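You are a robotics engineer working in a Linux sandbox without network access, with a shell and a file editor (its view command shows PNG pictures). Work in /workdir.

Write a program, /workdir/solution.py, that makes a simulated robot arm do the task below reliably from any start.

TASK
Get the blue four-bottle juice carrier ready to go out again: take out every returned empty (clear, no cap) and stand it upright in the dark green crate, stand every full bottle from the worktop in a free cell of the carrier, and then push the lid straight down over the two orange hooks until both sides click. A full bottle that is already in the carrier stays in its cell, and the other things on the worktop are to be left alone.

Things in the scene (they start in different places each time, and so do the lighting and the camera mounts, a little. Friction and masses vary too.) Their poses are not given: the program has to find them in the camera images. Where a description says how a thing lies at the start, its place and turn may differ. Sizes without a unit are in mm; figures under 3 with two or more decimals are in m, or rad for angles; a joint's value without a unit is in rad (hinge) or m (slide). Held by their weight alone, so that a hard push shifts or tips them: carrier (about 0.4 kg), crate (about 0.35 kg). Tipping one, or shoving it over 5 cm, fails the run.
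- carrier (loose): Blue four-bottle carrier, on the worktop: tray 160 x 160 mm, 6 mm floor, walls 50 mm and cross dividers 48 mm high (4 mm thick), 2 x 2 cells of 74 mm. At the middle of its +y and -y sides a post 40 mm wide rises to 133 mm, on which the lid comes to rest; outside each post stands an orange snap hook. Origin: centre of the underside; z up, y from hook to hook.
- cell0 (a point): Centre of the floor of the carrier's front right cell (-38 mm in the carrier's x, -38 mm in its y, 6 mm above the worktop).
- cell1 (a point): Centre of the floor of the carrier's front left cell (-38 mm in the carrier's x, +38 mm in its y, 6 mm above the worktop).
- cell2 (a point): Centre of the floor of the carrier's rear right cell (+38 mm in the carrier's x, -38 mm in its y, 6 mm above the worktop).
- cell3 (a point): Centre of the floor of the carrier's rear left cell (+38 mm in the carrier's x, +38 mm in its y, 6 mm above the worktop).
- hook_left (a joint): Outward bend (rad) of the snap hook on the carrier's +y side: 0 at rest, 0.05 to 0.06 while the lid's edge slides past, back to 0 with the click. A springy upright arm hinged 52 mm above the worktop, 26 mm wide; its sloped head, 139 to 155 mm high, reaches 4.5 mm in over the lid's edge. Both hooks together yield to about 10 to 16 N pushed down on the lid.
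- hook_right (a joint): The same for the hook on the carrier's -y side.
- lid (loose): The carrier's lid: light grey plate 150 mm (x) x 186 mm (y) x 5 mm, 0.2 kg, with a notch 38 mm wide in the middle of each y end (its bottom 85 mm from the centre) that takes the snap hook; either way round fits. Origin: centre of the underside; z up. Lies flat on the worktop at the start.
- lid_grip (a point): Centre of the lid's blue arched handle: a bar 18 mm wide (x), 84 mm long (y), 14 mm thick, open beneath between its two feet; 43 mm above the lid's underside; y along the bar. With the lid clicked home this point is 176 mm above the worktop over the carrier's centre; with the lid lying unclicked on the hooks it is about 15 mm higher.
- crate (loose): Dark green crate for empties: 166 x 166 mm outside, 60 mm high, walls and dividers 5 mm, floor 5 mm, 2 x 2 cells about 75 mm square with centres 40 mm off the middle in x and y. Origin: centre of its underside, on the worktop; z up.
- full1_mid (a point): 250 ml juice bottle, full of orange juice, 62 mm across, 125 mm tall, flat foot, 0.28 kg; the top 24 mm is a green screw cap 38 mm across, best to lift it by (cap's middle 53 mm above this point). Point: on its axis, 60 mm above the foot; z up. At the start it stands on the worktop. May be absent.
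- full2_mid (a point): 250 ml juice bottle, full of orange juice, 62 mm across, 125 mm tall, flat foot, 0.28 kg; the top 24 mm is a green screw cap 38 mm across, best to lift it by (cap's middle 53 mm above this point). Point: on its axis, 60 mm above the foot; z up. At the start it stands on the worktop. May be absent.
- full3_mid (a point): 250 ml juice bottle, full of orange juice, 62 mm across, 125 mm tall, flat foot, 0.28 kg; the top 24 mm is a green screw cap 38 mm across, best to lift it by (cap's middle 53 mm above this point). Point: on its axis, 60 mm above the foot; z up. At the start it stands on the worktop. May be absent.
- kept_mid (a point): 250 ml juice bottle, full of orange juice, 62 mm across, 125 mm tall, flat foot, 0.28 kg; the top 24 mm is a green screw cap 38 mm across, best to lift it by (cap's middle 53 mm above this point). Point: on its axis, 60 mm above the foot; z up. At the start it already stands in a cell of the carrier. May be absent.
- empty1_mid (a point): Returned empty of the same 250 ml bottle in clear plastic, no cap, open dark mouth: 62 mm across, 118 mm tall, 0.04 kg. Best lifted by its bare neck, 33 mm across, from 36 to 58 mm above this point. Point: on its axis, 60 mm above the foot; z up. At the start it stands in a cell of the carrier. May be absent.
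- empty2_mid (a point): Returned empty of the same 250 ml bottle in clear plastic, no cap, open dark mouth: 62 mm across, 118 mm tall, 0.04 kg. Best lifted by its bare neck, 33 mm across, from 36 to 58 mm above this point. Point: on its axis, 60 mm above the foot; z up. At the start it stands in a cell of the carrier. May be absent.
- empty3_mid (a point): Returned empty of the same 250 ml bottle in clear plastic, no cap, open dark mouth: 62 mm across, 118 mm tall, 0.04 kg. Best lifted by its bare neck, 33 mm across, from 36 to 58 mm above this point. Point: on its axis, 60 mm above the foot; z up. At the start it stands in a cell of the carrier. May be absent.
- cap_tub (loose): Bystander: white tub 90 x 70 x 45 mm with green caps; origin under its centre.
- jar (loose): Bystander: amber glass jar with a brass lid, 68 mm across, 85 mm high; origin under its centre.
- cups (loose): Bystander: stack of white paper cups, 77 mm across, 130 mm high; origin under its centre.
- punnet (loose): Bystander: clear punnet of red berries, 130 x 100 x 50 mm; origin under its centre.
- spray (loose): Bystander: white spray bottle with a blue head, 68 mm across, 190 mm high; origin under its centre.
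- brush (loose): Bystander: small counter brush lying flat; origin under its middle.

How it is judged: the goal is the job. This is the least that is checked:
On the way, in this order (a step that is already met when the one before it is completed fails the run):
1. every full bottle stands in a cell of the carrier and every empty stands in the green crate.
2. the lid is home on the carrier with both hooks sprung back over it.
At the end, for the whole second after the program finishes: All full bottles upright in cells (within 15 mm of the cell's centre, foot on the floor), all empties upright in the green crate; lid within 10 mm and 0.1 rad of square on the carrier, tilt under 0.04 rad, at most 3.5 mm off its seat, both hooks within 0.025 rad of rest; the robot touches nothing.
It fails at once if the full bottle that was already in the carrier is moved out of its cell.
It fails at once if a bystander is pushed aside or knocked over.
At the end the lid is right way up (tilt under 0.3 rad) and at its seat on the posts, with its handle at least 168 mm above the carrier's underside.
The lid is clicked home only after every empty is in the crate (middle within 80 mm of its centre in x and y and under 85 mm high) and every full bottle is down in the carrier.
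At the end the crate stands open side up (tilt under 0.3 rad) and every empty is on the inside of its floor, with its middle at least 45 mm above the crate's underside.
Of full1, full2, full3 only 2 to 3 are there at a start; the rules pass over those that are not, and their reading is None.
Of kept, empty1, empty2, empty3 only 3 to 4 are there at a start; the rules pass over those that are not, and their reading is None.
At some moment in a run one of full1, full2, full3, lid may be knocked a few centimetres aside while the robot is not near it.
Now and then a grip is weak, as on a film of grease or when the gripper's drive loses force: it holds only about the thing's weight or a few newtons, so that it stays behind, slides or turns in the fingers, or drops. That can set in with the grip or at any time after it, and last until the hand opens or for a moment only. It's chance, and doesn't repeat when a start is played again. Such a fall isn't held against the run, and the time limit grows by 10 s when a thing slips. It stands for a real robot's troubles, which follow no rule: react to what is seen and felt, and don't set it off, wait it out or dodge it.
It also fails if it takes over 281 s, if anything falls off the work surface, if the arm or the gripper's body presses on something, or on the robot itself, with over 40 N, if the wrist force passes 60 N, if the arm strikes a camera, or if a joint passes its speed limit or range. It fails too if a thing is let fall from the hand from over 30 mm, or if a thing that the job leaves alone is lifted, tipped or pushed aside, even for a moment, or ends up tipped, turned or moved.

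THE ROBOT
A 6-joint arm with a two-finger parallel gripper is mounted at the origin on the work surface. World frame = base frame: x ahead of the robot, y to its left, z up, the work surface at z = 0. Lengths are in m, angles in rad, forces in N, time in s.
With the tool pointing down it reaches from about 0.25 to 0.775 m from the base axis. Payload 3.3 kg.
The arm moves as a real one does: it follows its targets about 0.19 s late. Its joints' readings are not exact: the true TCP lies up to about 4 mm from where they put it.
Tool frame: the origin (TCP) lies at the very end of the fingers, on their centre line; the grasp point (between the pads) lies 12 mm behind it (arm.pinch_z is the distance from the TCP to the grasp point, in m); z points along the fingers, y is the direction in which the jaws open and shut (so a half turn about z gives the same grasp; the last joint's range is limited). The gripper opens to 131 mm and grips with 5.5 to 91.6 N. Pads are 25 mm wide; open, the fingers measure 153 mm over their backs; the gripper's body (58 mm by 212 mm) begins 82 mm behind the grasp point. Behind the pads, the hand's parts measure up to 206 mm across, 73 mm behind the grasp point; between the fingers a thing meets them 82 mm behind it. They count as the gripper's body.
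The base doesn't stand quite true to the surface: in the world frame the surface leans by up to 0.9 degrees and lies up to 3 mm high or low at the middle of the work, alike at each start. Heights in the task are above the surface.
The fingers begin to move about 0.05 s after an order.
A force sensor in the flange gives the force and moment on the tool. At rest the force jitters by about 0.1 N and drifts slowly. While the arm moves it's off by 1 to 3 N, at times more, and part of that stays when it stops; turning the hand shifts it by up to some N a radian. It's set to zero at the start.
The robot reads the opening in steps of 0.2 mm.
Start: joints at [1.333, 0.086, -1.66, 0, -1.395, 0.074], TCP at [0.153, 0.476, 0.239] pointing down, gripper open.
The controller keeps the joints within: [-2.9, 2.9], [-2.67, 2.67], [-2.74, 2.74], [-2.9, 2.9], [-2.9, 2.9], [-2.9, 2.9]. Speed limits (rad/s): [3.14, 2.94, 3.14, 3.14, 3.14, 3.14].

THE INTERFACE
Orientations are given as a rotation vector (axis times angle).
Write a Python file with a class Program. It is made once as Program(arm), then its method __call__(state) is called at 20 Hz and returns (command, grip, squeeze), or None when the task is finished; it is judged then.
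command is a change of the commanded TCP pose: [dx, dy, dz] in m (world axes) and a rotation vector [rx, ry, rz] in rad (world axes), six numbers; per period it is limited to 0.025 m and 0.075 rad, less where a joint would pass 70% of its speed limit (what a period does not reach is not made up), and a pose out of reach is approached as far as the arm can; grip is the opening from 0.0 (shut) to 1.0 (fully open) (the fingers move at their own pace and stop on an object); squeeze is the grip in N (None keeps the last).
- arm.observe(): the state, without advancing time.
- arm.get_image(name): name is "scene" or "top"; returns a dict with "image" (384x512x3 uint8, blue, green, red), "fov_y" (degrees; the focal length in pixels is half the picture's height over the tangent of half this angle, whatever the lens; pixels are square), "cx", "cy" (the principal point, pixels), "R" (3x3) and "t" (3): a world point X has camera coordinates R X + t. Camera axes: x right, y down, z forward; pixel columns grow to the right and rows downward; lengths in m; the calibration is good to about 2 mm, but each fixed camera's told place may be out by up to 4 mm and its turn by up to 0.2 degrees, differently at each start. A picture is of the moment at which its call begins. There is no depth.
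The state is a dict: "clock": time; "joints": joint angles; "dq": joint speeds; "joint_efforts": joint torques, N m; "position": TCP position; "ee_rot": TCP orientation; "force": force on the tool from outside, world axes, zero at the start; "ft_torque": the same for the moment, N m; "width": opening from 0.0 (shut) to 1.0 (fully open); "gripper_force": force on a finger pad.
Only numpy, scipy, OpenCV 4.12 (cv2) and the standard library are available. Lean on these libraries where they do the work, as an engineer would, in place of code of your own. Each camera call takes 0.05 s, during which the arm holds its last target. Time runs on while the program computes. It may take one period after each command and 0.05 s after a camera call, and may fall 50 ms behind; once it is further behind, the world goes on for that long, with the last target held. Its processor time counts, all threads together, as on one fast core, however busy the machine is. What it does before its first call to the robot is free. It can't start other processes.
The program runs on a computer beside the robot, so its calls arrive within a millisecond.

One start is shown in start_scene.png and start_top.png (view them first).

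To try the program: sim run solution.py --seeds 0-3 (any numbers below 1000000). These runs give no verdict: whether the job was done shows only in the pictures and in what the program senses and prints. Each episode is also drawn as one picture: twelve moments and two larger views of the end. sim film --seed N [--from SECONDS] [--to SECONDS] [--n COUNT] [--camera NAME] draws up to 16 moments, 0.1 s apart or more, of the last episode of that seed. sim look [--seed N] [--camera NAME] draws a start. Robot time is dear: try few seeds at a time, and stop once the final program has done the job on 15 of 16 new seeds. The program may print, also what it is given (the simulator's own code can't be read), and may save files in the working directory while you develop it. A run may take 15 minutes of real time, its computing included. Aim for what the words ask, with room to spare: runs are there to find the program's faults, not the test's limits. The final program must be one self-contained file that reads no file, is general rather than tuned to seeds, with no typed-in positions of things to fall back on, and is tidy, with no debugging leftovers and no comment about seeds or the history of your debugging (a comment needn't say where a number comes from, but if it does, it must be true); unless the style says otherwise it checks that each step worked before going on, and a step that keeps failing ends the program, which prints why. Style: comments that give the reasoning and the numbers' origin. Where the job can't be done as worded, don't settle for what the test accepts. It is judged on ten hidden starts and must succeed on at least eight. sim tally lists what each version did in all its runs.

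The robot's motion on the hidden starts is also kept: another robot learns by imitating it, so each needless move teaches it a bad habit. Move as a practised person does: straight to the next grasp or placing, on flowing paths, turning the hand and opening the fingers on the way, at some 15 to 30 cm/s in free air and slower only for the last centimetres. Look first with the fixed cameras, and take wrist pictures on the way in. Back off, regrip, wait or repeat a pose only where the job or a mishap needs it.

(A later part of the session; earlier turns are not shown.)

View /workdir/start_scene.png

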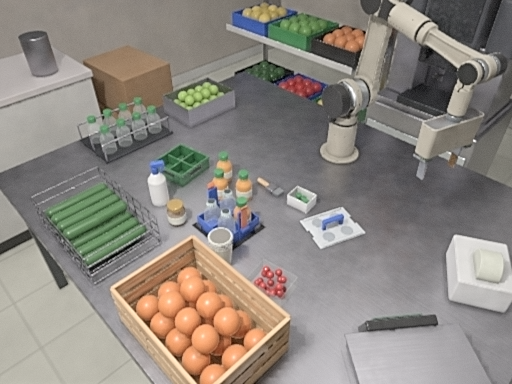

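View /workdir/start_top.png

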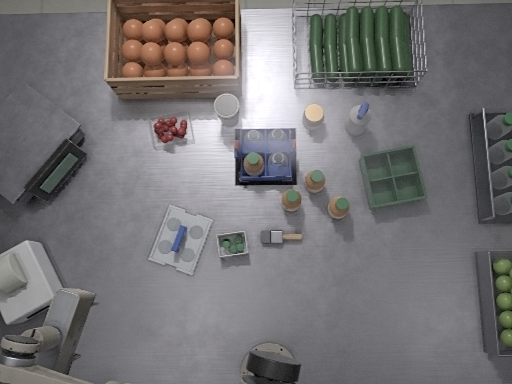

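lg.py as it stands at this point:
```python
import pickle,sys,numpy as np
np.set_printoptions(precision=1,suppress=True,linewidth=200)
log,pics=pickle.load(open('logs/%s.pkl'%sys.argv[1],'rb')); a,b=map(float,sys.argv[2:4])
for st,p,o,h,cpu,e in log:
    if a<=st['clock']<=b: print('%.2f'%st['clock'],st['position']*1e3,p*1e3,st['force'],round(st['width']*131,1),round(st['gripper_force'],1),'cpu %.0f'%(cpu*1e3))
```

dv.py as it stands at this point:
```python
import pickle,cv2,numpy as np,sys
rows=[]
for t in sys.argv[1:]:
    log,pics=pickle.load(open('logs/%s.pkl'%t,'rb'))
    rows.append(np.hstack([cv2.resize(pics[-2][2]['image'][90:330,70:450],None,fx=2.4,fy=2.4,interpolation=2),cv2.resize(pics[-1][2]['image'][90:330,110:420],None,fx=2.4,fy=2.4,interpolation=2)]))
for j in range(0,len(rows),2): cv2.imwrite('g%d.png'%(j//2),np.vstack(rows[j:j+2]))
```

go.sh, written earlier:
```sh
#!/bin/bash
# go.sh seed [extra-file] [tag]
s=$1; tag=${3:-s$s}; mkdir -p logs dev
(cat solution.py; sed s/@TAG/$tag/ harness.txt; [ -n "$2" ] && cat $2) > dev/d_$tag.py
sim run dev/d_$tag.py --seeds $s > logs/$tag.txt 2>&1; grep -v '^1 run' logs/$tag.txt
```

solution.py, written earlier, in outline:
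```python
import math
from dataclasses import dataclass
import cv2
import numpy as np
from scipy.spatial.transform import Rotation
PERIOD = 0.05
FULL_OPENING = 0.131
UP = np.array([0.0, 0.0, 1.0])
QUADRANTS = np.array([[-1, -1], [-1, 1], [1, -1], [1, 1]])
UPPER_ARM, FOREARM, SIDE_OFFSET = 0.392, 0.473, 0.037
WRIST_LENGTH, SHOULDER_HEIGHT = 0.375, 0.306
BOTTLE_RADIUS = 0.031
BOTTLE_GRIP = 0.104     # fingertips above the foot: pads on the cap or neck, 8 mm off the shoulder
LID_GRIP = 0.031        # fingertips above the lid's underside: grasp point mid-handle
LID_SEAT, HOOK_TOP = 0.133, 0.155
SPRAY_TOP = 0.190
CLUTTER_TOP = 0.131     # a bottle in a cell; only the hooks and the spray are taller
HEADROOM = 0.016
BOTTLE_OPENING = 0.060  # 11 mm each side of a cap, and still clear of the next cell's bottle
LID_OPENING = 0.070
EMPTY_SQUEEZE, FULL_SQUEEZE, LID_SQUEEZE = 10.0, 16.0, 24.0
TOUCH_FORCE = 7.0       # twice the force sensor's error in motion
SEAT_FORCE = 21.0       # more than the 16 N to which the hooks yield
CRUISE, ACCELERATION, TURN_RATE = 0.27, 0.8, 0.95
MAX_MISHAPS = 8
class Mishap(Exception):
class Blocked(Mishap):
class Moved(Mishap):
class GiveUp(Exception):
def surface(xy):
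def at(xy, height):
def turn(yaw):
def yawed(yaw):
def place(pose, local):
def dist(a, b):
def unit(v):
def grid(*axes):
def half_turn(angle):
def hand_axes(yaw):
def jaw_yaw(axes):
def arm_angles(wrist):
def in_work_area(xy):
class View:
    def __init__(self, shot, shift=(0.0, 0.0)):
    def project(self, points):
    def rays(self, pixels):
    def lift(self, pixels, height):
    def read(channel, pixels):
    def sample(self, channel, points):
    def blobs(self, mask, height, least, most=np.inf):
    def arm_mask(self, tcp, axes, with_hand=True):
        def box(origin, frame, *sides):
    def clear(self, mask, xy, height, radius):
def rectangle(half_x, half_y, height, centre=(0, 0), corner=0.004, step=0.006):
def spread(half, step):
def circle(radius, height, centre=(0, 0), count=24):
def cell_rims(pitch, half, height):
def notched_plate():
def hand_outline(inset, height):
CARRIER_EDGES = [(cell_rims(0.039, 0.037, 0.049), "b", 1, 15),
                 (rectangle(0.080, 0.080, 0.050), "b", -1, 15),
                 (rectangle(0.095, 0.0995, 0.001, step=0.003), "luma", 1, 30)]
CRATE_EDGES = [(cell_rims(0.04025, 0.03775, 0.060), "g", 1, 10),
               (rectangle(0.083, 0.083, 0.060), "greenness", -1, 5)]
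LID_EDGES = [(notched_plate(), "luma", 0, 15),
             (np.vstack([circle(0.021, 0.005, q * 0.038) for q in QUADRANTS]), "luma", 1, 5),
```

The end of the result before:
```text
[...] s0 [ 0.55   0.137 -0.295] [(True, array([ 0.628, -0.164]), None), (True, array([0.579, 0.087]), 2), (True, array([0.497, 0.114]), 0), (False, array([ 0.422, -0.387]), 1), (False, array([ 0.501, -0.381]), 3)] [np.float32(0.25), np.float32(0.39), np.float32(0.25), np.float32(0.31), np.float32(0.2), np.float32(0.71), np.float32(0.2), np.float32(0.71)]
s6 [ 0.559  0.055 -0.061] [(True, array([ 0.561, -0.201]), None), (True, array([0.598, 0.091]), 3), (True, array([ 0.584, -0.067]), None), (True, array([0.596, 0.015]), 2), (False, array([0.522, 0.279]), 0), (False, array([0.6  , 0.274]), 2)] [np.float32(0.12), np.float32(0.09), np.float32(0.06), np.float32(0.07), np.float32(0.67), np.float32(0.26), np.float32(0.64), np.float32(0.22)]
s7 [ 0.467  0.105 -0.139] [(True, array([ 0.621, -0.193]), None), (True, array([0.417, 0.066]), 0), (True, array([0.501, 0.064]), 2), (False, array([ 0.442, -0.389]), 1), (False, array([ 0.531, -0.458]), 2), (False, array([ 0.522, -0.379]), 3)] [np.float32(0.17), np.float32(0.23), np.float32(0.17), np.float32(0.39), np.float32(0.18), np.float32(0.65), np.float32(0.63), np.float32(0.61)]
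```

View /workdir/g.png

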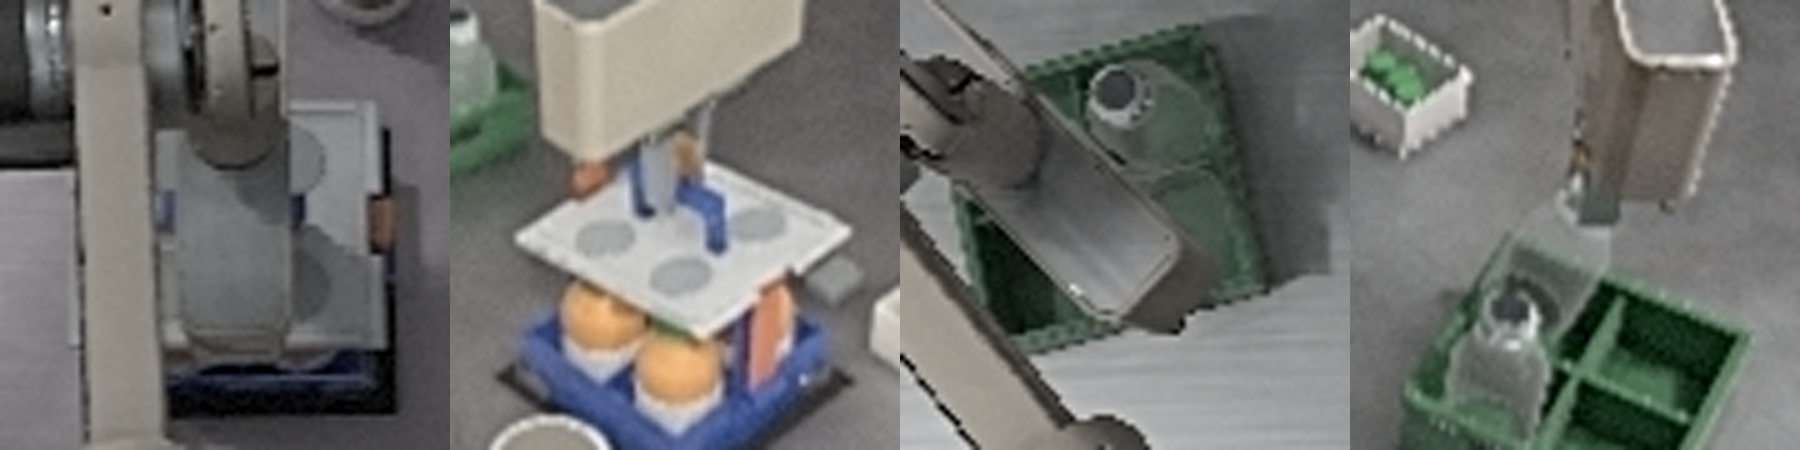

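```bash
cd /workdir; python3 lg.py s0 24.3 28.6 | cut -c1-70 | awk 'NR%2'; python3 lg.py s9 10 12.6 | cut -c1-90;  sim film --seed 9 --from 11 --to 14.5 --n 8 --camera scene
```

```text
24.30 [ 628.5 -168.5  126.7] [ 630.6 -169.2  172.1] [-4.7 -0.3 -1.8] 2
24.45 [ 631.6 -169.2  158.7] [ 627.7 -168.4  172.5] [-6.4 -1.2  1.1] 8
24.55 [ 631.4 -169.1  167.8] [ 618.2 -165.8  173.7] [-4.3  0.3  0.8] 2
24.65 [ 629.2 -168.5  171.8] [ 601.5 -161.1  175.9] [-4.5 -0.4  0.6] 5
24.75 [ 618.9 -165.7  173.4] [ 580.1 -155.2  178.7] [-4.9 -0.9 -1.4] 5
24.85 [ 603.1 -161.4  175.2] [ 558.4 -149.2  181.5] [-3.7 -0.8 -1.2] 5
24.95 [ 584.2 -156.1  178.3] [ 538.1 -143.5  184.1] [-5.  -0.4 -0.9] 6
25.05 [ 563.7 -150.4  181.7] [ 519.  -138.2  186.6] [-5.4 -0.4 -0.7] 6
25.15 [ 543.5 -144.8  184.7] [ 500.8 -133.2  189. ] [-6.6 -1.9 -0.2] 6
25.25 [ 524.1 -139.4  187.3] [ 483.2 -128.3  191.3] [-4.5 -3.8  0.6] 6
25.35 [ 505.6 -134.2  189.7] [ 465.9 -123.5  193.5] [-8.6 -1.9  0.1] 6
25.45 [ 487.7 -129.2  192. ] [ 448.9 -118.8  195.7] [-7.4 -1.9 -1. ] 6
25.55 [ 470.4 -124.4  194.2] [ 431.8 -114.   197.9] [-6.5 -3.2 -1.2] 6
25.65 [ 454.1 -119.8  196.4] [ 414.6 -109.3  200.1] [-7.8 -2.7 -0.8] 6
25.75 [ 438.2 -115.2  198.7] [ 397.1 -104.4  202.4] [-9.  -2.9  1.8] 6
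25.85 [ 420.9 -110.4  200.9] [379.1 -99.4 204.8] [-8.2 -4.8  0.1] 60.0
25.95 [ 403.4 -105.6  203.1] [360.3 -94.2 207.2] [-7.7 -4.4  0.9] 60.0
26.05 [ 385.4 -100.5  205.5] [340.5 -88.7 209.8] [-9.9 -6.2 -0.4] 60.0
26.15 [366.8 -94.7 207.9] [319.2 -82.8 212.5] [-8.2 -7.1 -0.7] 60.0 0.
26.25 [347.7 -84.3 210.3] [297.3 -76.7 215.4] [-9.2 -6.9  0.4] 60.0 0.
26.35 [327.3 -72.5 213. ] [278.7 -71.5 217.8] [-8.5 -7.4 -0.5] 60.0 0.
26.45 [306.7 -61.9 215.9] [266.9 -68.3 219.3] [-9.  -6.4 -0.7] 60.0 0.
26.55 [288.6 -54.6 218.4] [262.2 -67.  219.9] [-9.9 -5.5 -0.9] 60.0 0.
26.65 [275.9 -50.4 220.1] [261.6 -66.8 220. ] [-10.4  -5.3   0.1] 60.0
26.75 [269.  -48.7 220.9] [261.6 -66.8 220. ] [-9.6 -7.5 -0.6] 60.0 0.
26.85 [265.9 -48.5 220.7] [261.6 -66.8 220. ] [-10.7  -7.   -0.5] 60.0
26.95 [264.6 -48.5 220.2] [261.6 -66.8 220. ] [-9.7 -6.5 -0.5] 60.0 0.
27.05 [264.  -48.6 220. ] [261.6 -66.8 220. ] [-9.3 -6.5 -0.5] 60.0 0.
27.15 [263.7 -48.6 220. ] [261.6 -66.8 220. ] [-8.9 -6.5 -0.6] 60.0 0.
27.25 [263.6 -48.6 220.1] [261.6 -66.8 220. ] [-8.8 -6.3 -0.8] 60.0 0.
27.65 [263.5 -48.6 220.3] [262.7 -67.1 219.9] [-8.8 -6.2 -0.6] 60.0 0.
27.75 [263.5 -48.7 220.3] [268.5 -68.7 219.1] [-8.9 -6.3 -0.6] 60.0 0.
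27.85 [263.4 -48.7 219.9] [281.9 -72.5 217.4] [-9.9 -6.2  0.4] 60.0 0.
27.95 [267.6 -49.3 218.5] [314.1 -81.6 213.2] [-11.8  -7.4   0. ] 60.0
28.10 [288.5 -53.7 216.7] [338.6 -88.5 210. ] [-10.1  -6.1   0.5] 60.0
28.20 [308.  -58.7 214.4] [362.4 -95.2 207. ] [-11.6  -5.7  -0.7] 60.0
28.30 [330.9 -64.8 211.6] [ 397.3 -104.8  202.5] [-10.8  -4.9   0.2] 6
28.45 [366.1 -74.6 206.7] [ 420.  -111.2  199.5] [-11.3  -6.   -0.8] 6
28.55 [388.6 -80.8 203.7] [ 442.6 -117.5  196.6] [-10.9  -6.2  -1.2] 6
10.01 [638.6 188.2 202.5] [660.7 129.6 197.2] [-1.6  4.3 -2. ] 60.0 0.0 cpu 0
10.06 [643.4 176.1 203.1] [665.4 117.4 194.7] [-1.6  4.3  0.8] 60.0 0.0 cpu 0
10.11 [648.3 163.7 203.4] [669.7 106.1 190.6] [-2.2  2.8  0.4] 60.0 0.0 cpu 0
10.16 [653.4 151.2 203. ] [674.9  92.4 181.5] [-2.1  3.   1.2] 60.0 0.0 cpu 0
10.21 [658.2 138.7 201.8] [678.3  84.  169.2] [-1.2  4.   0.8] 60.0 0.0 cpu 40
10.31 [665.5 114.5 195.5] [679.5  81.  159.6] [ 0.1  0.8 -0.2] 60.0 0.0 cpu 0
10.36 [669.1 105.  190.8] [679.8  80.1 149.9] [-0.3  2.3 -0.3] 60.0 0.0 cpu 0
10.41 [673.5  97.5 185.1] [679.8  80.1 141.3] [ 0.1  2.6 -0.2] 60.0 0.0 cpu 0
10.46 [677.5  91.7 178.1] [679.8  80.1 134.3] [-0.   2.9  0.2] 60.0 0.0 cpu 0
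10.51 [679.8  87.5 169.3] [679.8  80.1 128.7] [-1.4  1.9 -0.2] 60.0 0.0 cpu 0
10.56 [680.2  84.8 159.3] [679.8  80.1 124. ] [-1.3  3.4 -0.6] 60.0 0.0 cpu 0
10.61 [679.8  83.1 149.6] [679.8  80.1 119.5] [-1.1  2.6 -1.7] 60.0 0.0 cpu 0
10.66 [679.3  82.2 141.1] [679.8  80.1 115.5] [-0.6  2.4 -2.6] 60.0 0.0 cpu 0
10.71 [679.   81.8 134.1] [679.8  80.1 112.6] [-1.3  2.  -2.2] 60.0 0.0 cpu 0
10.76 [679.1  81.6 128.5] [679.8  80.1 110.8] [-1.4  2.7 -0.2] 60.0 0.0 cpu 0
10.81 [679.4  81.5 123.8] [679.8  80.1 110.2] [-1.   3.7 -1.2] 60.0 0.0 cpu 1
10.86 [679.6  81.4 119.9] [679.8  80.1 110.1] [-0.7  2.5  0.4] 60.0 0.0 cpu 0
10.91 [679.7  81.2 116.8] [679.8  80.1 110.1] [-0.3  1.8 -0.6] 60.0 0.0 cpu 0
10.96 [679.7  81.1 114.5] [679.8  80.1 110.1] [-0.7  3.3 -0.2] 60.0 0.0 cpu 0
11.01 [679.7  80.9 113. ] [679.8  80.1 110.1] [-1.   3.1 -1.2] 60.0 0.0 cpu 0
11.06 [679.8  80.8 112.2] [679.8  80.1 110.1] [-1.2  2.9 -1.1] 60.0 0.0 cpu 0
11.11 [680.   80.7 111.8] [679.8  80.1 110.1] [-1.1  2.9 -0.2] 60.0 0.0 cpu 25
11.21 [680.2  80.6 111.4] [679.8  80.1 110.1] [-1.5  2.7 -0.5] 45.6 0.0 cpu 0
11.26 [680.2  80.6 111.3] [679.8  80.1 110.1] [-1.3  2.5 -0.2] 34.7 0.0 cpu 0
11.31 [680.2  80.5 111.2] [679.8  80.1 110.1] [-1.4  2.8  1.9] 32.5 10.0 cpu 0
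11.36 [680.2  80.5 111.2] [679.8  80.1 110.3] [-1.5  2.7  1.7] 32.5 10.0 cpu 3
11.41 [680.3  80.5 111.2] [679.8  80.1 111.2] [-1.3  3.   1.8] 32.5 10.0 cpu 0
11.46 [680.3  80.5 111.2] [679.8  80.1 113.4] [-0.7  2.8  0.2] 32.5 10.0 cpu 0
11.51 [680.2  80.5 111.1] [679.8  80.1 117.3] [-1.   2.7  0.5] 32.7 5.3 cpu 0
11.56 [680.2  80.5 111.1] [679.8  80.1 123.3] [-1.1  2.7 -0.1] 32.7 5.0 cpu 0
11.61 [680.2  80.4 111.1] [679.8  80.1 131.3] [-1.5  2.4 -0.1] 32.7 4.9 cpu 0
11.66 [679.6  80.2 111.1] [679.8  80.1 141.3] [-1.6  2.  -2.1] 32.7 4.9 cpu 0
11.71 [677.8  79.9 112.3] [679.8  80.1 153. ] [-2.1  2.7 -4. ] 32.7 4.9 cpu 0
11.76 [676.8  79.7 116.3] [679.8  80.1 165.9] [-1.4  3.  -4.3] 32.7 4.9 cpu 0
11.81 [677.   79.7 123.7] [679.8  80.1 179.3] [-1.3  3.9 -3.2] 32.7 4.9 cpu 0
11.86 [677.8  79.8 133.8] [679.8  80.1 192.8] [-1.9  2.7 -1.1] 32.7 4.9 cpu 0
11.91 [678.7  80.  145.3] [679.8  80.1 206.3] [-1.6  2.5 -0.9] 32.7 4.9 cpu 1
11.96 [679.3  80.1 157.5] [679.8  80.1 219.8] [0.3 2.2 0.2] 32.7 4.9 cpu 0
12.01 [679.6  80.1 170.2] [679.8  80.1 233.2] [-0.7  1.7 -0.2] 32.7 4.9 cpu 0
12.06 [679.8  80.2 183.1] [679.8  80.1 246.2] [-1.3  1.9 -2.2] 32.7 4.9 cpu 0
12.11 [680.   80.2 196.2] [679.7  80.3 258.2] [-1.8  5.1 -3.2] 32.7 4.9 cpu 0
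12.16 [680.2  80.2 209.5] [678.4  82.3 268.9] [-2.2  3.4 -3.3] 32.7 4.9 cpu 1
12.21 [680.3  80.3 222.7] [675.8  86.2 278. ] [-1.8  1.5 -2.3] 32.7 4.9 cpu 0
12.26 [680.4  80.3 235.4] [671.9  92.1 285.7] [-0.8  0.7 -1.7] 32.7 4.9 cpu 0
12.31 [680.2  80.3 247.4] [666.7 100.  292. ] [-1.6  2.5  0.3] 32.7 4.9 cpu 0
12.36 [679.3  80.8 258.3] [660.4 109.6 296.6] [-0.5  2.1  0.5] 32.7 4.9 cpu 0
12.41 [677.4  83.2 267.9] [653.3 120.3 299.8] [-1.4  1.7 -0.4] 32.7 4.9 cpu 0
12.46 [674.2  87.8 276.1] [646.  131.4 301.5] [-1.1  2.1  0.7] 32.7 4.9 cpu 0
12.51 [669.7  94.8 283.3] [638.5 142.7 302.2] [ 0.   1.1 -3.5] 32.7 4.9 cpu 0
12.56 [665.  103.9 290.4] [631.1 154.  302.3] [ 0.5  2.2 -0.3] 32.5 10.0 cpu 1
picture: /workdir/pics/part_1_9.png
```

```bash
cd /workdir; python3 - <<'E'
import pickle,numpy as np
from scipy.spatial.transform import Rotation as R
np.set_printoptions(precision=3,suppress=True,linewidth=200)
log,pics=pickle.load(open('logs/s0.pkl','rb'))
for st,p,*_ in log:
    if 25.6<st['clock']<27.3: print('%.2f'%st['clock'],st['joints'],st['position'],p,R.from_rotvec(st['ee_rot']).as_matrix()[:,2])
for t in ('s0','s6','s7','s8','s1','d1','d6'):
  log,pics=pickle.load(open('logs/%s.pkl'%t,'rb'))
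  print(t,[(p[1]['position'][:2].round(3).tolist(), round(p[1]['joints'][5],2).item(),(p[1]['position']-min(log,key=lambda l:abs(l[0]['clock']-p[1]['clock']+.1))[1]).round(3).tolist()) for p in pics[2:] if p[0]=='scene'][:4])
E
```

View /workdir/pics/part_1_9.png

```text
25.65 [-0.18   0.035 -1.805  0.001 -1.304 -2.521] [ 0.454 -0.12   0.196] [ 0.415 -0.109  0.2  ] [-0.002  0.001 -1.   ]
25.70 [-0.178  0.012 -1.826  0.001 -1.304 -2.555] [ 0.446 -0.118  0.198] [ 0.406 -0.107  0.201] [-0.     0.001 -1.   ]
25.75 [-0.176 -0.012 -1.847  0.001 -1.304 -2.589] [ 0.438 -0.115  0.199] [ 0.397 -0.104  0.202] [ 0.001  0.001 -1.   ]
25.80 [-0.174 -0.035 -1.868  0.001 -1.307 -2.622] [ 0.43  -0.113  0.2  ] [ 0.388 -0.102  0.204] [ 0.001  0.001 -1.   ]
25.85 [-0.172 -0.059 -1.889  0.001 -1.311 -2.655] [ 0.421 -0.11   0.201] [ 0.379 -0.099  0.205] [ 0.001  0.001 -1.   ]
25.90 [-0.17  -0.084 -1.909  0.001 -1.315 -2.688] [ 0.412 -0.108  0.202] [ 0.37  -0.097  0.206] [ 0.001  0.001 -1.   ]
25.95 [-0.168 -0.109 -1.93   0.001 -1.32  -2.721] [ 0.403 -0.106  0.203] [ 0.36  -0.094  0.207] [ 0.001  0.001 -1.   ]
26.00 [-0.166 -0.134 -1.95   0.001 -1.325 -2.753] [ 0.394 -0.103  0.204] [ 0.351 -0.091  0.208] [ 0.001  0.001 -1.   ]
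26.05 [-0.163 -0.16  -1.97   0.001 -1.331 -2.784] [ 0.385 -0.101  0.205] [ 0.34  -0.089  0.21 ] [ 0.001  0.001 -1.   ]
26.10 [-0.16  -0.187 -1.99   0.001 -1.337 -2.814] [ 0.376 -0.098  0.207] [ 0.33  -0.086  0.211] [ 0.001  0.001 -1.   ]
26.15 [-0.156 -0.215 -2.011  0.001 -1.345 -2.84 ] [ 0.367 -0.095  0.208] [ 0.319 -0.083  0.213] [ 0.001  0.001 -1.   ]
26.20 [-0.147 -0.244 -2.032  0.001 -1.353 -2.859] [ 0.357 -0.09   0.209] [ 0.308 -0.08   0.214] [ 0.001  0.001 -1.   ]
26.25 [-0.134 -0.275 -2.053 -0.001 -1.363 -2.873] [ 0.348 -0.084  0.21 ] [ 0.297 -0.077  0.215] [ 0.    -0.001 -1.   ]
26.30 [-0.118 -0.307 -2.076 -0.004 -1.373 -2.882] [ 0.338 -0.078  0.212] [ 0.287 -0.074  0.217] [-0.    -0.004 -1.   ]
26.35 [-0.1   -0.341 -2.098 -0.007 -1.385 -2.888] [ 0.327 -0.072  0.213] [ 0.279 -0.072  0.218] [-0.001 -0.007 -1.   ]
26.40 [-0.083 -0.376 -2.12  -0.01  -1.398 -2.891] [ 0.317 -0.067  0.214] [ 0.272 -0.07   0.219] [-0.001 -0.01  -1.   ]
26.45 [-0.068 -0.411 -2.14  -0.012 -1.412 -2.894] [ 0.307 -0.062  0.216] [ 0.267 -0.068  0.219] [-0.    -0.012 -1.   ]
26.50 [-0.055 -0.443 -2.159 -0.013 -1.425 -2.894] [ 0.297 -0.058  0.217] [ 0.264 -0.067  0.22 ] [ 0.001 -0.013 -1.   ]
26.55 [-0.044 -0.472 -2.175 -0.014 -1.437 -2.894] [ 0.289 -0.055  0.218] [ 0.262 -0.067  0.22 ] [ 0.002 -0.014 -1.   ]
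26.60 [-0.036 -0.497 -2.188 -0.015 -1.448 -2.894] [ 0.281 -0.052  0.219] [ 0.262 -0.067  0.22 ] [ 0.003 -0.015 -1.   ]
26.65 [-0.03  -0.517 -2.198 -0.015 -1.456 -2.894] [ 0.276 -0.05   0.22 ] [ 0.262 -0.067  0.22 ] [ 0.003 -0.015 -1.   ]
26.70 [-0.026 -0.531 -2.205 -0.015 -1.463 -2.894] [ 0.272 -0.049  0.221] [ 0.262 -0.067  0.22 ] [ 0.004 -0.015 -1.   ]
26.75 [-0.023 -0.54  -2.21  -0.016 -1.468 -2.894] [ 0.269 -0.049  0.221] [ 0.262 -0.067  0.22 ] [ 0.004 -0.016 -1.   ]
26.80 [-0.021 -0.545 -2.213 -0.017 -1.471 -2.893] [ 0.267 -0.049  0.221] [ 0.262 -0.067  0.22 ] [ 0.003 -0.017 -1.   ]
26.85 [-0.02  -0.547 -2.215 -0.018 -1.472 -2.892] [ 0.266 -0.048  0.221] [ 0.262 -0.067  0.22 ] [ 0.002 -0.018 -1.   ]
26.90 [-0.019 -0.548 -2.216 -0.018 -1.474 -2.892] [ 0.265 -0.048  0.22 ] [ 0.262 -0.067  0.22 ] [ 0.    -0.018 -1.   ]
26.95 [-0.019 -0.549 -2.216 -0.019 -1.475 -2.892] [ 0.265 -0.049  0.22 ] [ 0.262 -0.067  0.22 ] [-0.001 -0.019 -1.   ]
27.00 [-0.019 -0.549 -2.217 -0.019 -1.475 -2.892] [ 0.264 -0.049  0.22 ] [ 0.262 -0.067  0.22 ] [-0.002 -0.019 -1.   ]
27.05 [-0.019 -0.549 -2.217 -0.019 -1.475 -2.891] [ 0.264 -0.049  0.22 ] [ 0.262 -0.067  0.22 ] [-0.002 -0.019 -1.   ]
27.10 [-0.019 -0.55  -2.218 -0.019 -1.476 -2.891] [ 0.264 -0.049  0.22 ] [ 0.262 -0.067  0.22 ] [-0.002 -0.019 -1.   ]
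27.15 [-0.019 -0.55  -2.218 -0.019 -1.476 -2.891] [ 0.264 -0.049  0.22 ] [ 0.262 -0.067  0.22 ] [-0.002 -0.019 -1.   ]
27.20 [-0.019 -0.551 -2.218 -0.02  -1.476 -2.891] [ 0.264 -0.049  0.22 ] [ 0.262 -0.067  0.22 ] [-0.002 -0.019 -1.   ]
27.25 [-0.018 -0.551 -2.218 -0.02  -1.476 -2.891] [ 0.264 -0.049  0.22 ] [ 0.262 -0.067  0.22 ] [-0.002 -0.02  -1.   ]
s0 [([0.264, -0.049], -2.89, [0.002, 0.018, 0.0]), ([0.264, -0.047], -2.88, [0.002, 0.02, 0.0]), ([0.264, -0.047], -2.88, [0.002, 0.02, 0.0]), ([0.264, -0.047], -2.88, [0.002, 0.02, 0.0])]
s6 [([0.263, -0.049], -2.89, [0.001, 0.017, 0.0]), ([0.263, -0.045], -2.87, [0.002, 0.022, 0.0]), ([0.263, -0.044], -2.87, [0.001, 0.022, 0.0]), ([0.263, -0.045], -2.87, [0.001, 0.022, 0.0])]
s7 [([0.207, -0.169], -2.89, [0.01, 0.015, 0.0]), ([0.272, -0.047], -2.87, [0.01, 0.02, 0.0]), ([0.272, -0.047], -2.87, [0.01, 0.02, 0.0]), ([0.272, -0.047], -2.87, [0.01, 0.02, 0.0])]
s8 [([0.266, -0.068], 0.13, [0.004, -0.002, 0.001]), ([0.266, -0.069], 0.13, [0.004, -0.002, 0.001]), ([0.267, 0.018], -2.89, [-0.003, 0.018, 0.0]), ([0.267, 0.018], -2.89, [-0.003, 0.018, 0.0])]
s1 [([0.267, 0.018], -2.89, [-0.003, 0.018, 0.0]), ([0.267, 0.017], -2.89, [-0.003, 0.017, 0.0])]
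d1 [([0.27, 0.0], 0.14, [0.0, 0.0, 0.0]), ([0.27, 0.0], 0.14, [0.0, 0.001, 0.0]), ([0.27, -0.0], 0.14, [0.0, -0.0, 0.0]), ([0.27, 0.0], 0.14, [-0.0, 0.0, 0.001])]
d6 [([0.27, 0.001], 0.14, [0.0, 0.001, 0.0]), ([0.27, 0.001], 0.14, [-0.0, 0.001, 0.0]), ([0.27, 0.0], 0.14, [0.0, 0.0, 0.0]), ([0.27, 0.0], 0.14, [0.0, 0.0, 0.0])]
```

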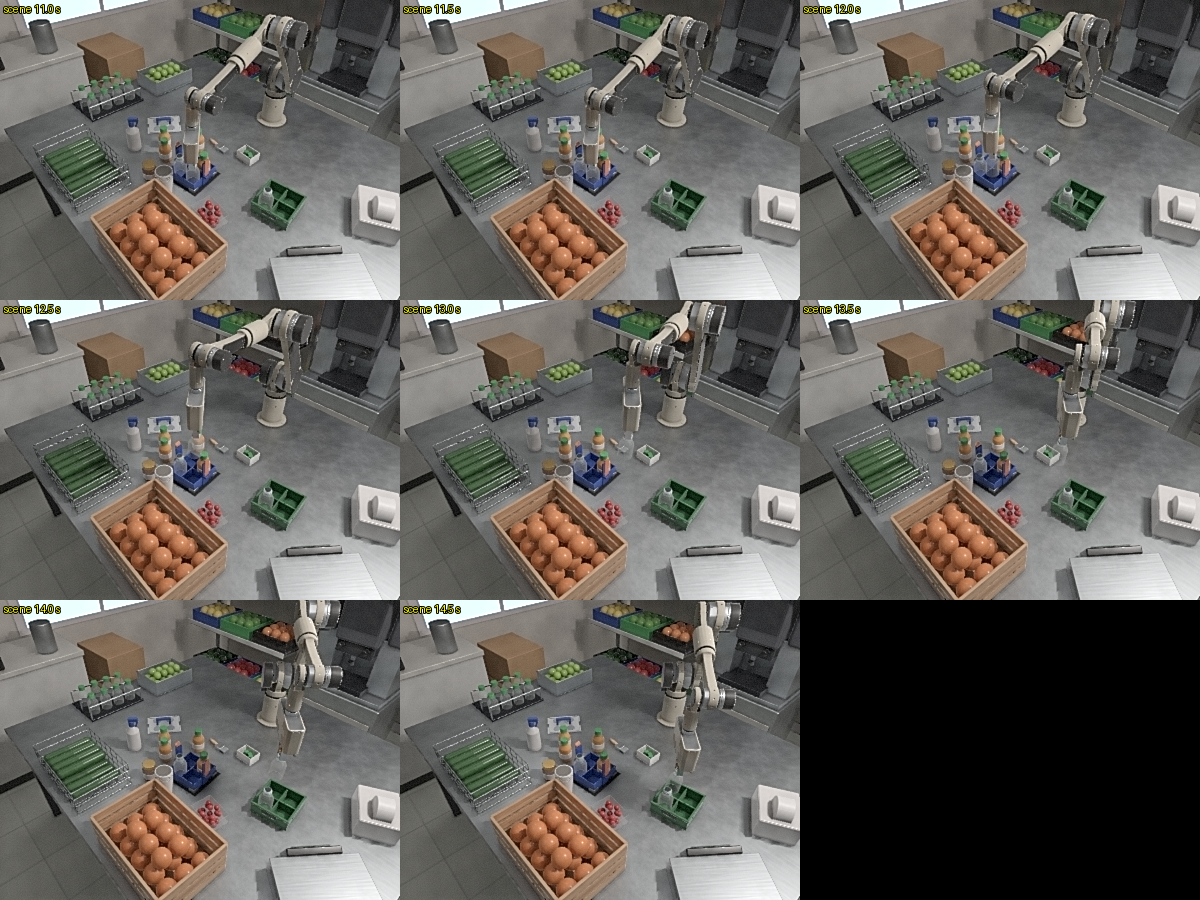

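```bash
cd /workdir; cat > t12.py <<'E'
from solution import *
import pickle,sys
np.set_printoptions(precision=3,suppress=True,linewidth=200)
for t,a,b in (('s6',18.5,26),('s7',29.5,37.5)):
    log,pics=pickle.load(open('logs/%s.pkl'%t,'rb'))
    for n,st,c in pics:
        if n=='top' and a<st['clock']<b:
            v=View(c); m=v.arm_mask(st['position'],Rotation.from_rotvec(st['ee_rot']).as_matrix())
            print(t,'%.2f'%st['clock'],st['position'],[(x.round(3).tolist(),v.clear(m,x,.116,.03)) for x in find_caps(v) if x[1]<0])
E
python3 t12.py; cat > wk.py <<'E'
import pickle,sys,numpy as np
for t in sys.argv[1:]:
    log,pics=pickle.load(open('logs/%s.pkl'%t,'rb')); seg=[]; out=[]
    for l in log+[(None,0,0,None)]:
        if l[3]: seg.append(l)
        elif seg:
            F=np.array([x[0]['gripper_force'] for x in seg]); W=np.array([x[0]['width']*131 for x in seg]); ok=W>seg[0][3]*1e3-2; F=F[ok]; W=W[ok]
            lo=np.where(F<.9*F.max())[0]
            out.append('%d%s'%(seg[0][3]*1e3,'' if not len(lo) else '[%.1f-%.1f of %.1f at %.1f: F %.1f/%.1f]'%(lo[0]*.05,lo[-1]*.05,len(seg)*.05,seg[0][0]['clock'],F.min(),F.max()))+('' if ok.all() else ' LOST@%.1f'%(len(seg)*.05))+(' w%.1f'%np.ptp(W) if np.ptp(W)>.5 else '')); seg=[]
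    print(t,out)
E
python3 wk.py s0 s1 s2 s3 s4 s5 s6 s7 s8 s9
```

```text
s6 18.62 [0.601 0.275 0.112] [([0.563, -0.105], True), ([0.563, -0.204], True)]
s6 19.12 [0.598 0.274 0.113] [([0.563, -0.105], True), ([0.563, -0.204], True)]
s6 19.47 [0.599 0.265 0.173] [([0.562, -0.105], True), ([0.563, -0.204], True)]
s6 19.82 [0.591 0.182 0.198] [([0.562, -0.105], True), ([0.563, -0.204], True)]
s6 20.17 [0.581 0.089 0.199] [([0.562, -0.105], True), ([0.563, -0.204], True)]
s6 20.52 [ 0.572 -0.005  0.199] [([0.566, -0.092], True), ([0.563, -0.204], True)]
s6 21.07 [ 0.567 -0.066  0.194] [([0.563, -0.204], True)]
s6 21.92 [ 0.565 -0.09   0.105] [([0.563, -0.204], True)]
s6 22.37 [ 0.565 -0.09   0.104] [([0.563, -0.204], True)]
s6 25.77 [ 0.263 -0.049  0.22 ] [([0.563, -0.204], True), ([0.584, -0.067], True)]
s7 32.91 [ 0.532 -0.456  0.109] [([0.622, -0.193], True)]
s7 33.41 [ 0.531 -0.455  0.11 ] [([0.622, -0.193], True)]
s7 33.46 [ 0.53  -0.454  0.114] [([0.622, -0.193], True)]
s7 36.71 [ 0.207 -0.169  0.22 ] [([0.622, -0.193], True)]
s7 37.31 [ 0.212 -0.168  0.219] [([0.622, -0.193], True)]
s0 ['33', '38', '33', '38']
s1 ['33', '38', '33', '38', '33', '38', '18']
s2 ['33', '38', '33', '38', '33', '38', '18']
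s3 ['33', '38', '33', '38', '38', '18']
s4 ['33', '38', '33', '38', '18']
s5 ['33', '38', '38', '33', '18']
s6 ['38', '33[0.1-3.5 of 3.6 at 9.1: F 6.3/10.0]', '33']
s7 ['33', '38', '33', '38', '33']
s8 ['38[0.2-0.5 of 0.5 at 4.5: F 12.9/16.0]', '38 w0.6', '38', '33', '33', '38', '18']
s9 ['33', '33[0.2-1.2 of 3.2 at 11.4: F 4.9/10.1]']
```

```bash
cd /workdir; cat > x_drop.txt <<'E'
_rng=np.random.default_rng(@R)
World.track=lambda *a:[]
def _work(s):
    w=s.world
    for b in [b for b in w.bottles if not b.full]+[None]:
        try:
            s.drop=None; s.frac=_rng.uniform(0.2,.9)
            if b is None: yield from s.close_carrier()
            else: yield from s.move_bottle(b,_rng.choice(list(w.free_cells(w.home(b)) or [0])))
        except Mishap as m: print('%.1f'%s.state['clock'],b and b.name,round(s.frac,2),m,s.target.round(2))
        s.held_width=None; s.opening=.06; s.drop=None
        yield from s.follow(s.over(np.array([.27,0,.3]),hand_axes(-.5),.05,0)); yield from s.hold(10)
        s.arm.get_image('top'); s.arm.get_image('scene')
Program.work=_work
_carry=Program.carry
def _c(s,goal,*a,**k):
    s.drop=(goal,dist(goal,s.target)*(1-s.frac)); yield from _carry(s,goal,*a,**k)
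Program.carry=_c
def _post(s,st,r):
    if s.held_width and st['position'][2]>.25 and len(s.log)%5==0: s.arm.get_image('scene')
    if getattr(s,'drop',None) and dist(st['position'],s.drop[0])<s.drop[1]:
        if s.held_width: s.held_width=1.0 if st['width']*.131>s.held_width+.01 else s.held_width
        return r[0],.5,r[2]
    return r
E
for s in 7 9 14 15; do sed s/@R/$s/ x_drop.txt > dev/x$s.txt; ./go.sh $s dev/x$s.txt e$s | grep slip & done; wait; python3 dv.py e7 e9 e14 e15
```

View /workdir/g0.png

View /workdir/g1.png

```text
    6.2 empty 0.64 it slipped out of the fingers [ 0.51 -0.35  0.3 ]
    14.0 empty 0.74 it slipped out of the fingers [ 0.52 -0.37  0.29]
    21.5 empty 0.36 it slipped out of the fingers [ 0.48 -0.19  0.28]
    29.5 None 0.81 it slipped out of the fingers [0.47 0.11 0.19]
    5.4 empty 0.68 it slipped out of the fingers [0.59 0.37 0.25]
    12.8 empty 0.44 it slipped out of the fingers [0.57 0.39 0.3 ]
    19.9 empty 0.23 it slipped out of the fingers [0.53 0.28 0.28]
    27.7 None 0.3 it slipped out of the fingers [ 0.55 -0.09  0.23]
    6.3 empty 0.78 it slipped out of the fingers [0.45 0.43 0.24]
    14.3 empty 0.69 it slipped out of the fingers [0.38 0.47 0.29]
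    23.0 empty 0.8 it slipped out of the fingers [0.37 0.5  0.27]
    33.0 None 0.58 it slipped out of the fingers [ 0.53 -0.04  0.23]
    7.3 empty 0.81 it slipped out of the fingers [0.54 0.47 0.25]
    16.7 empty 0.62 it slipped out of the fingers [0.5  0.39 0.3 ]
    24.8 empty 0.74 it slipped out of the fingers [0.56 0.39 0.28]
    34.9 None 0.84 it slipped out of the fingers [0.65 0.04 0.19]
```

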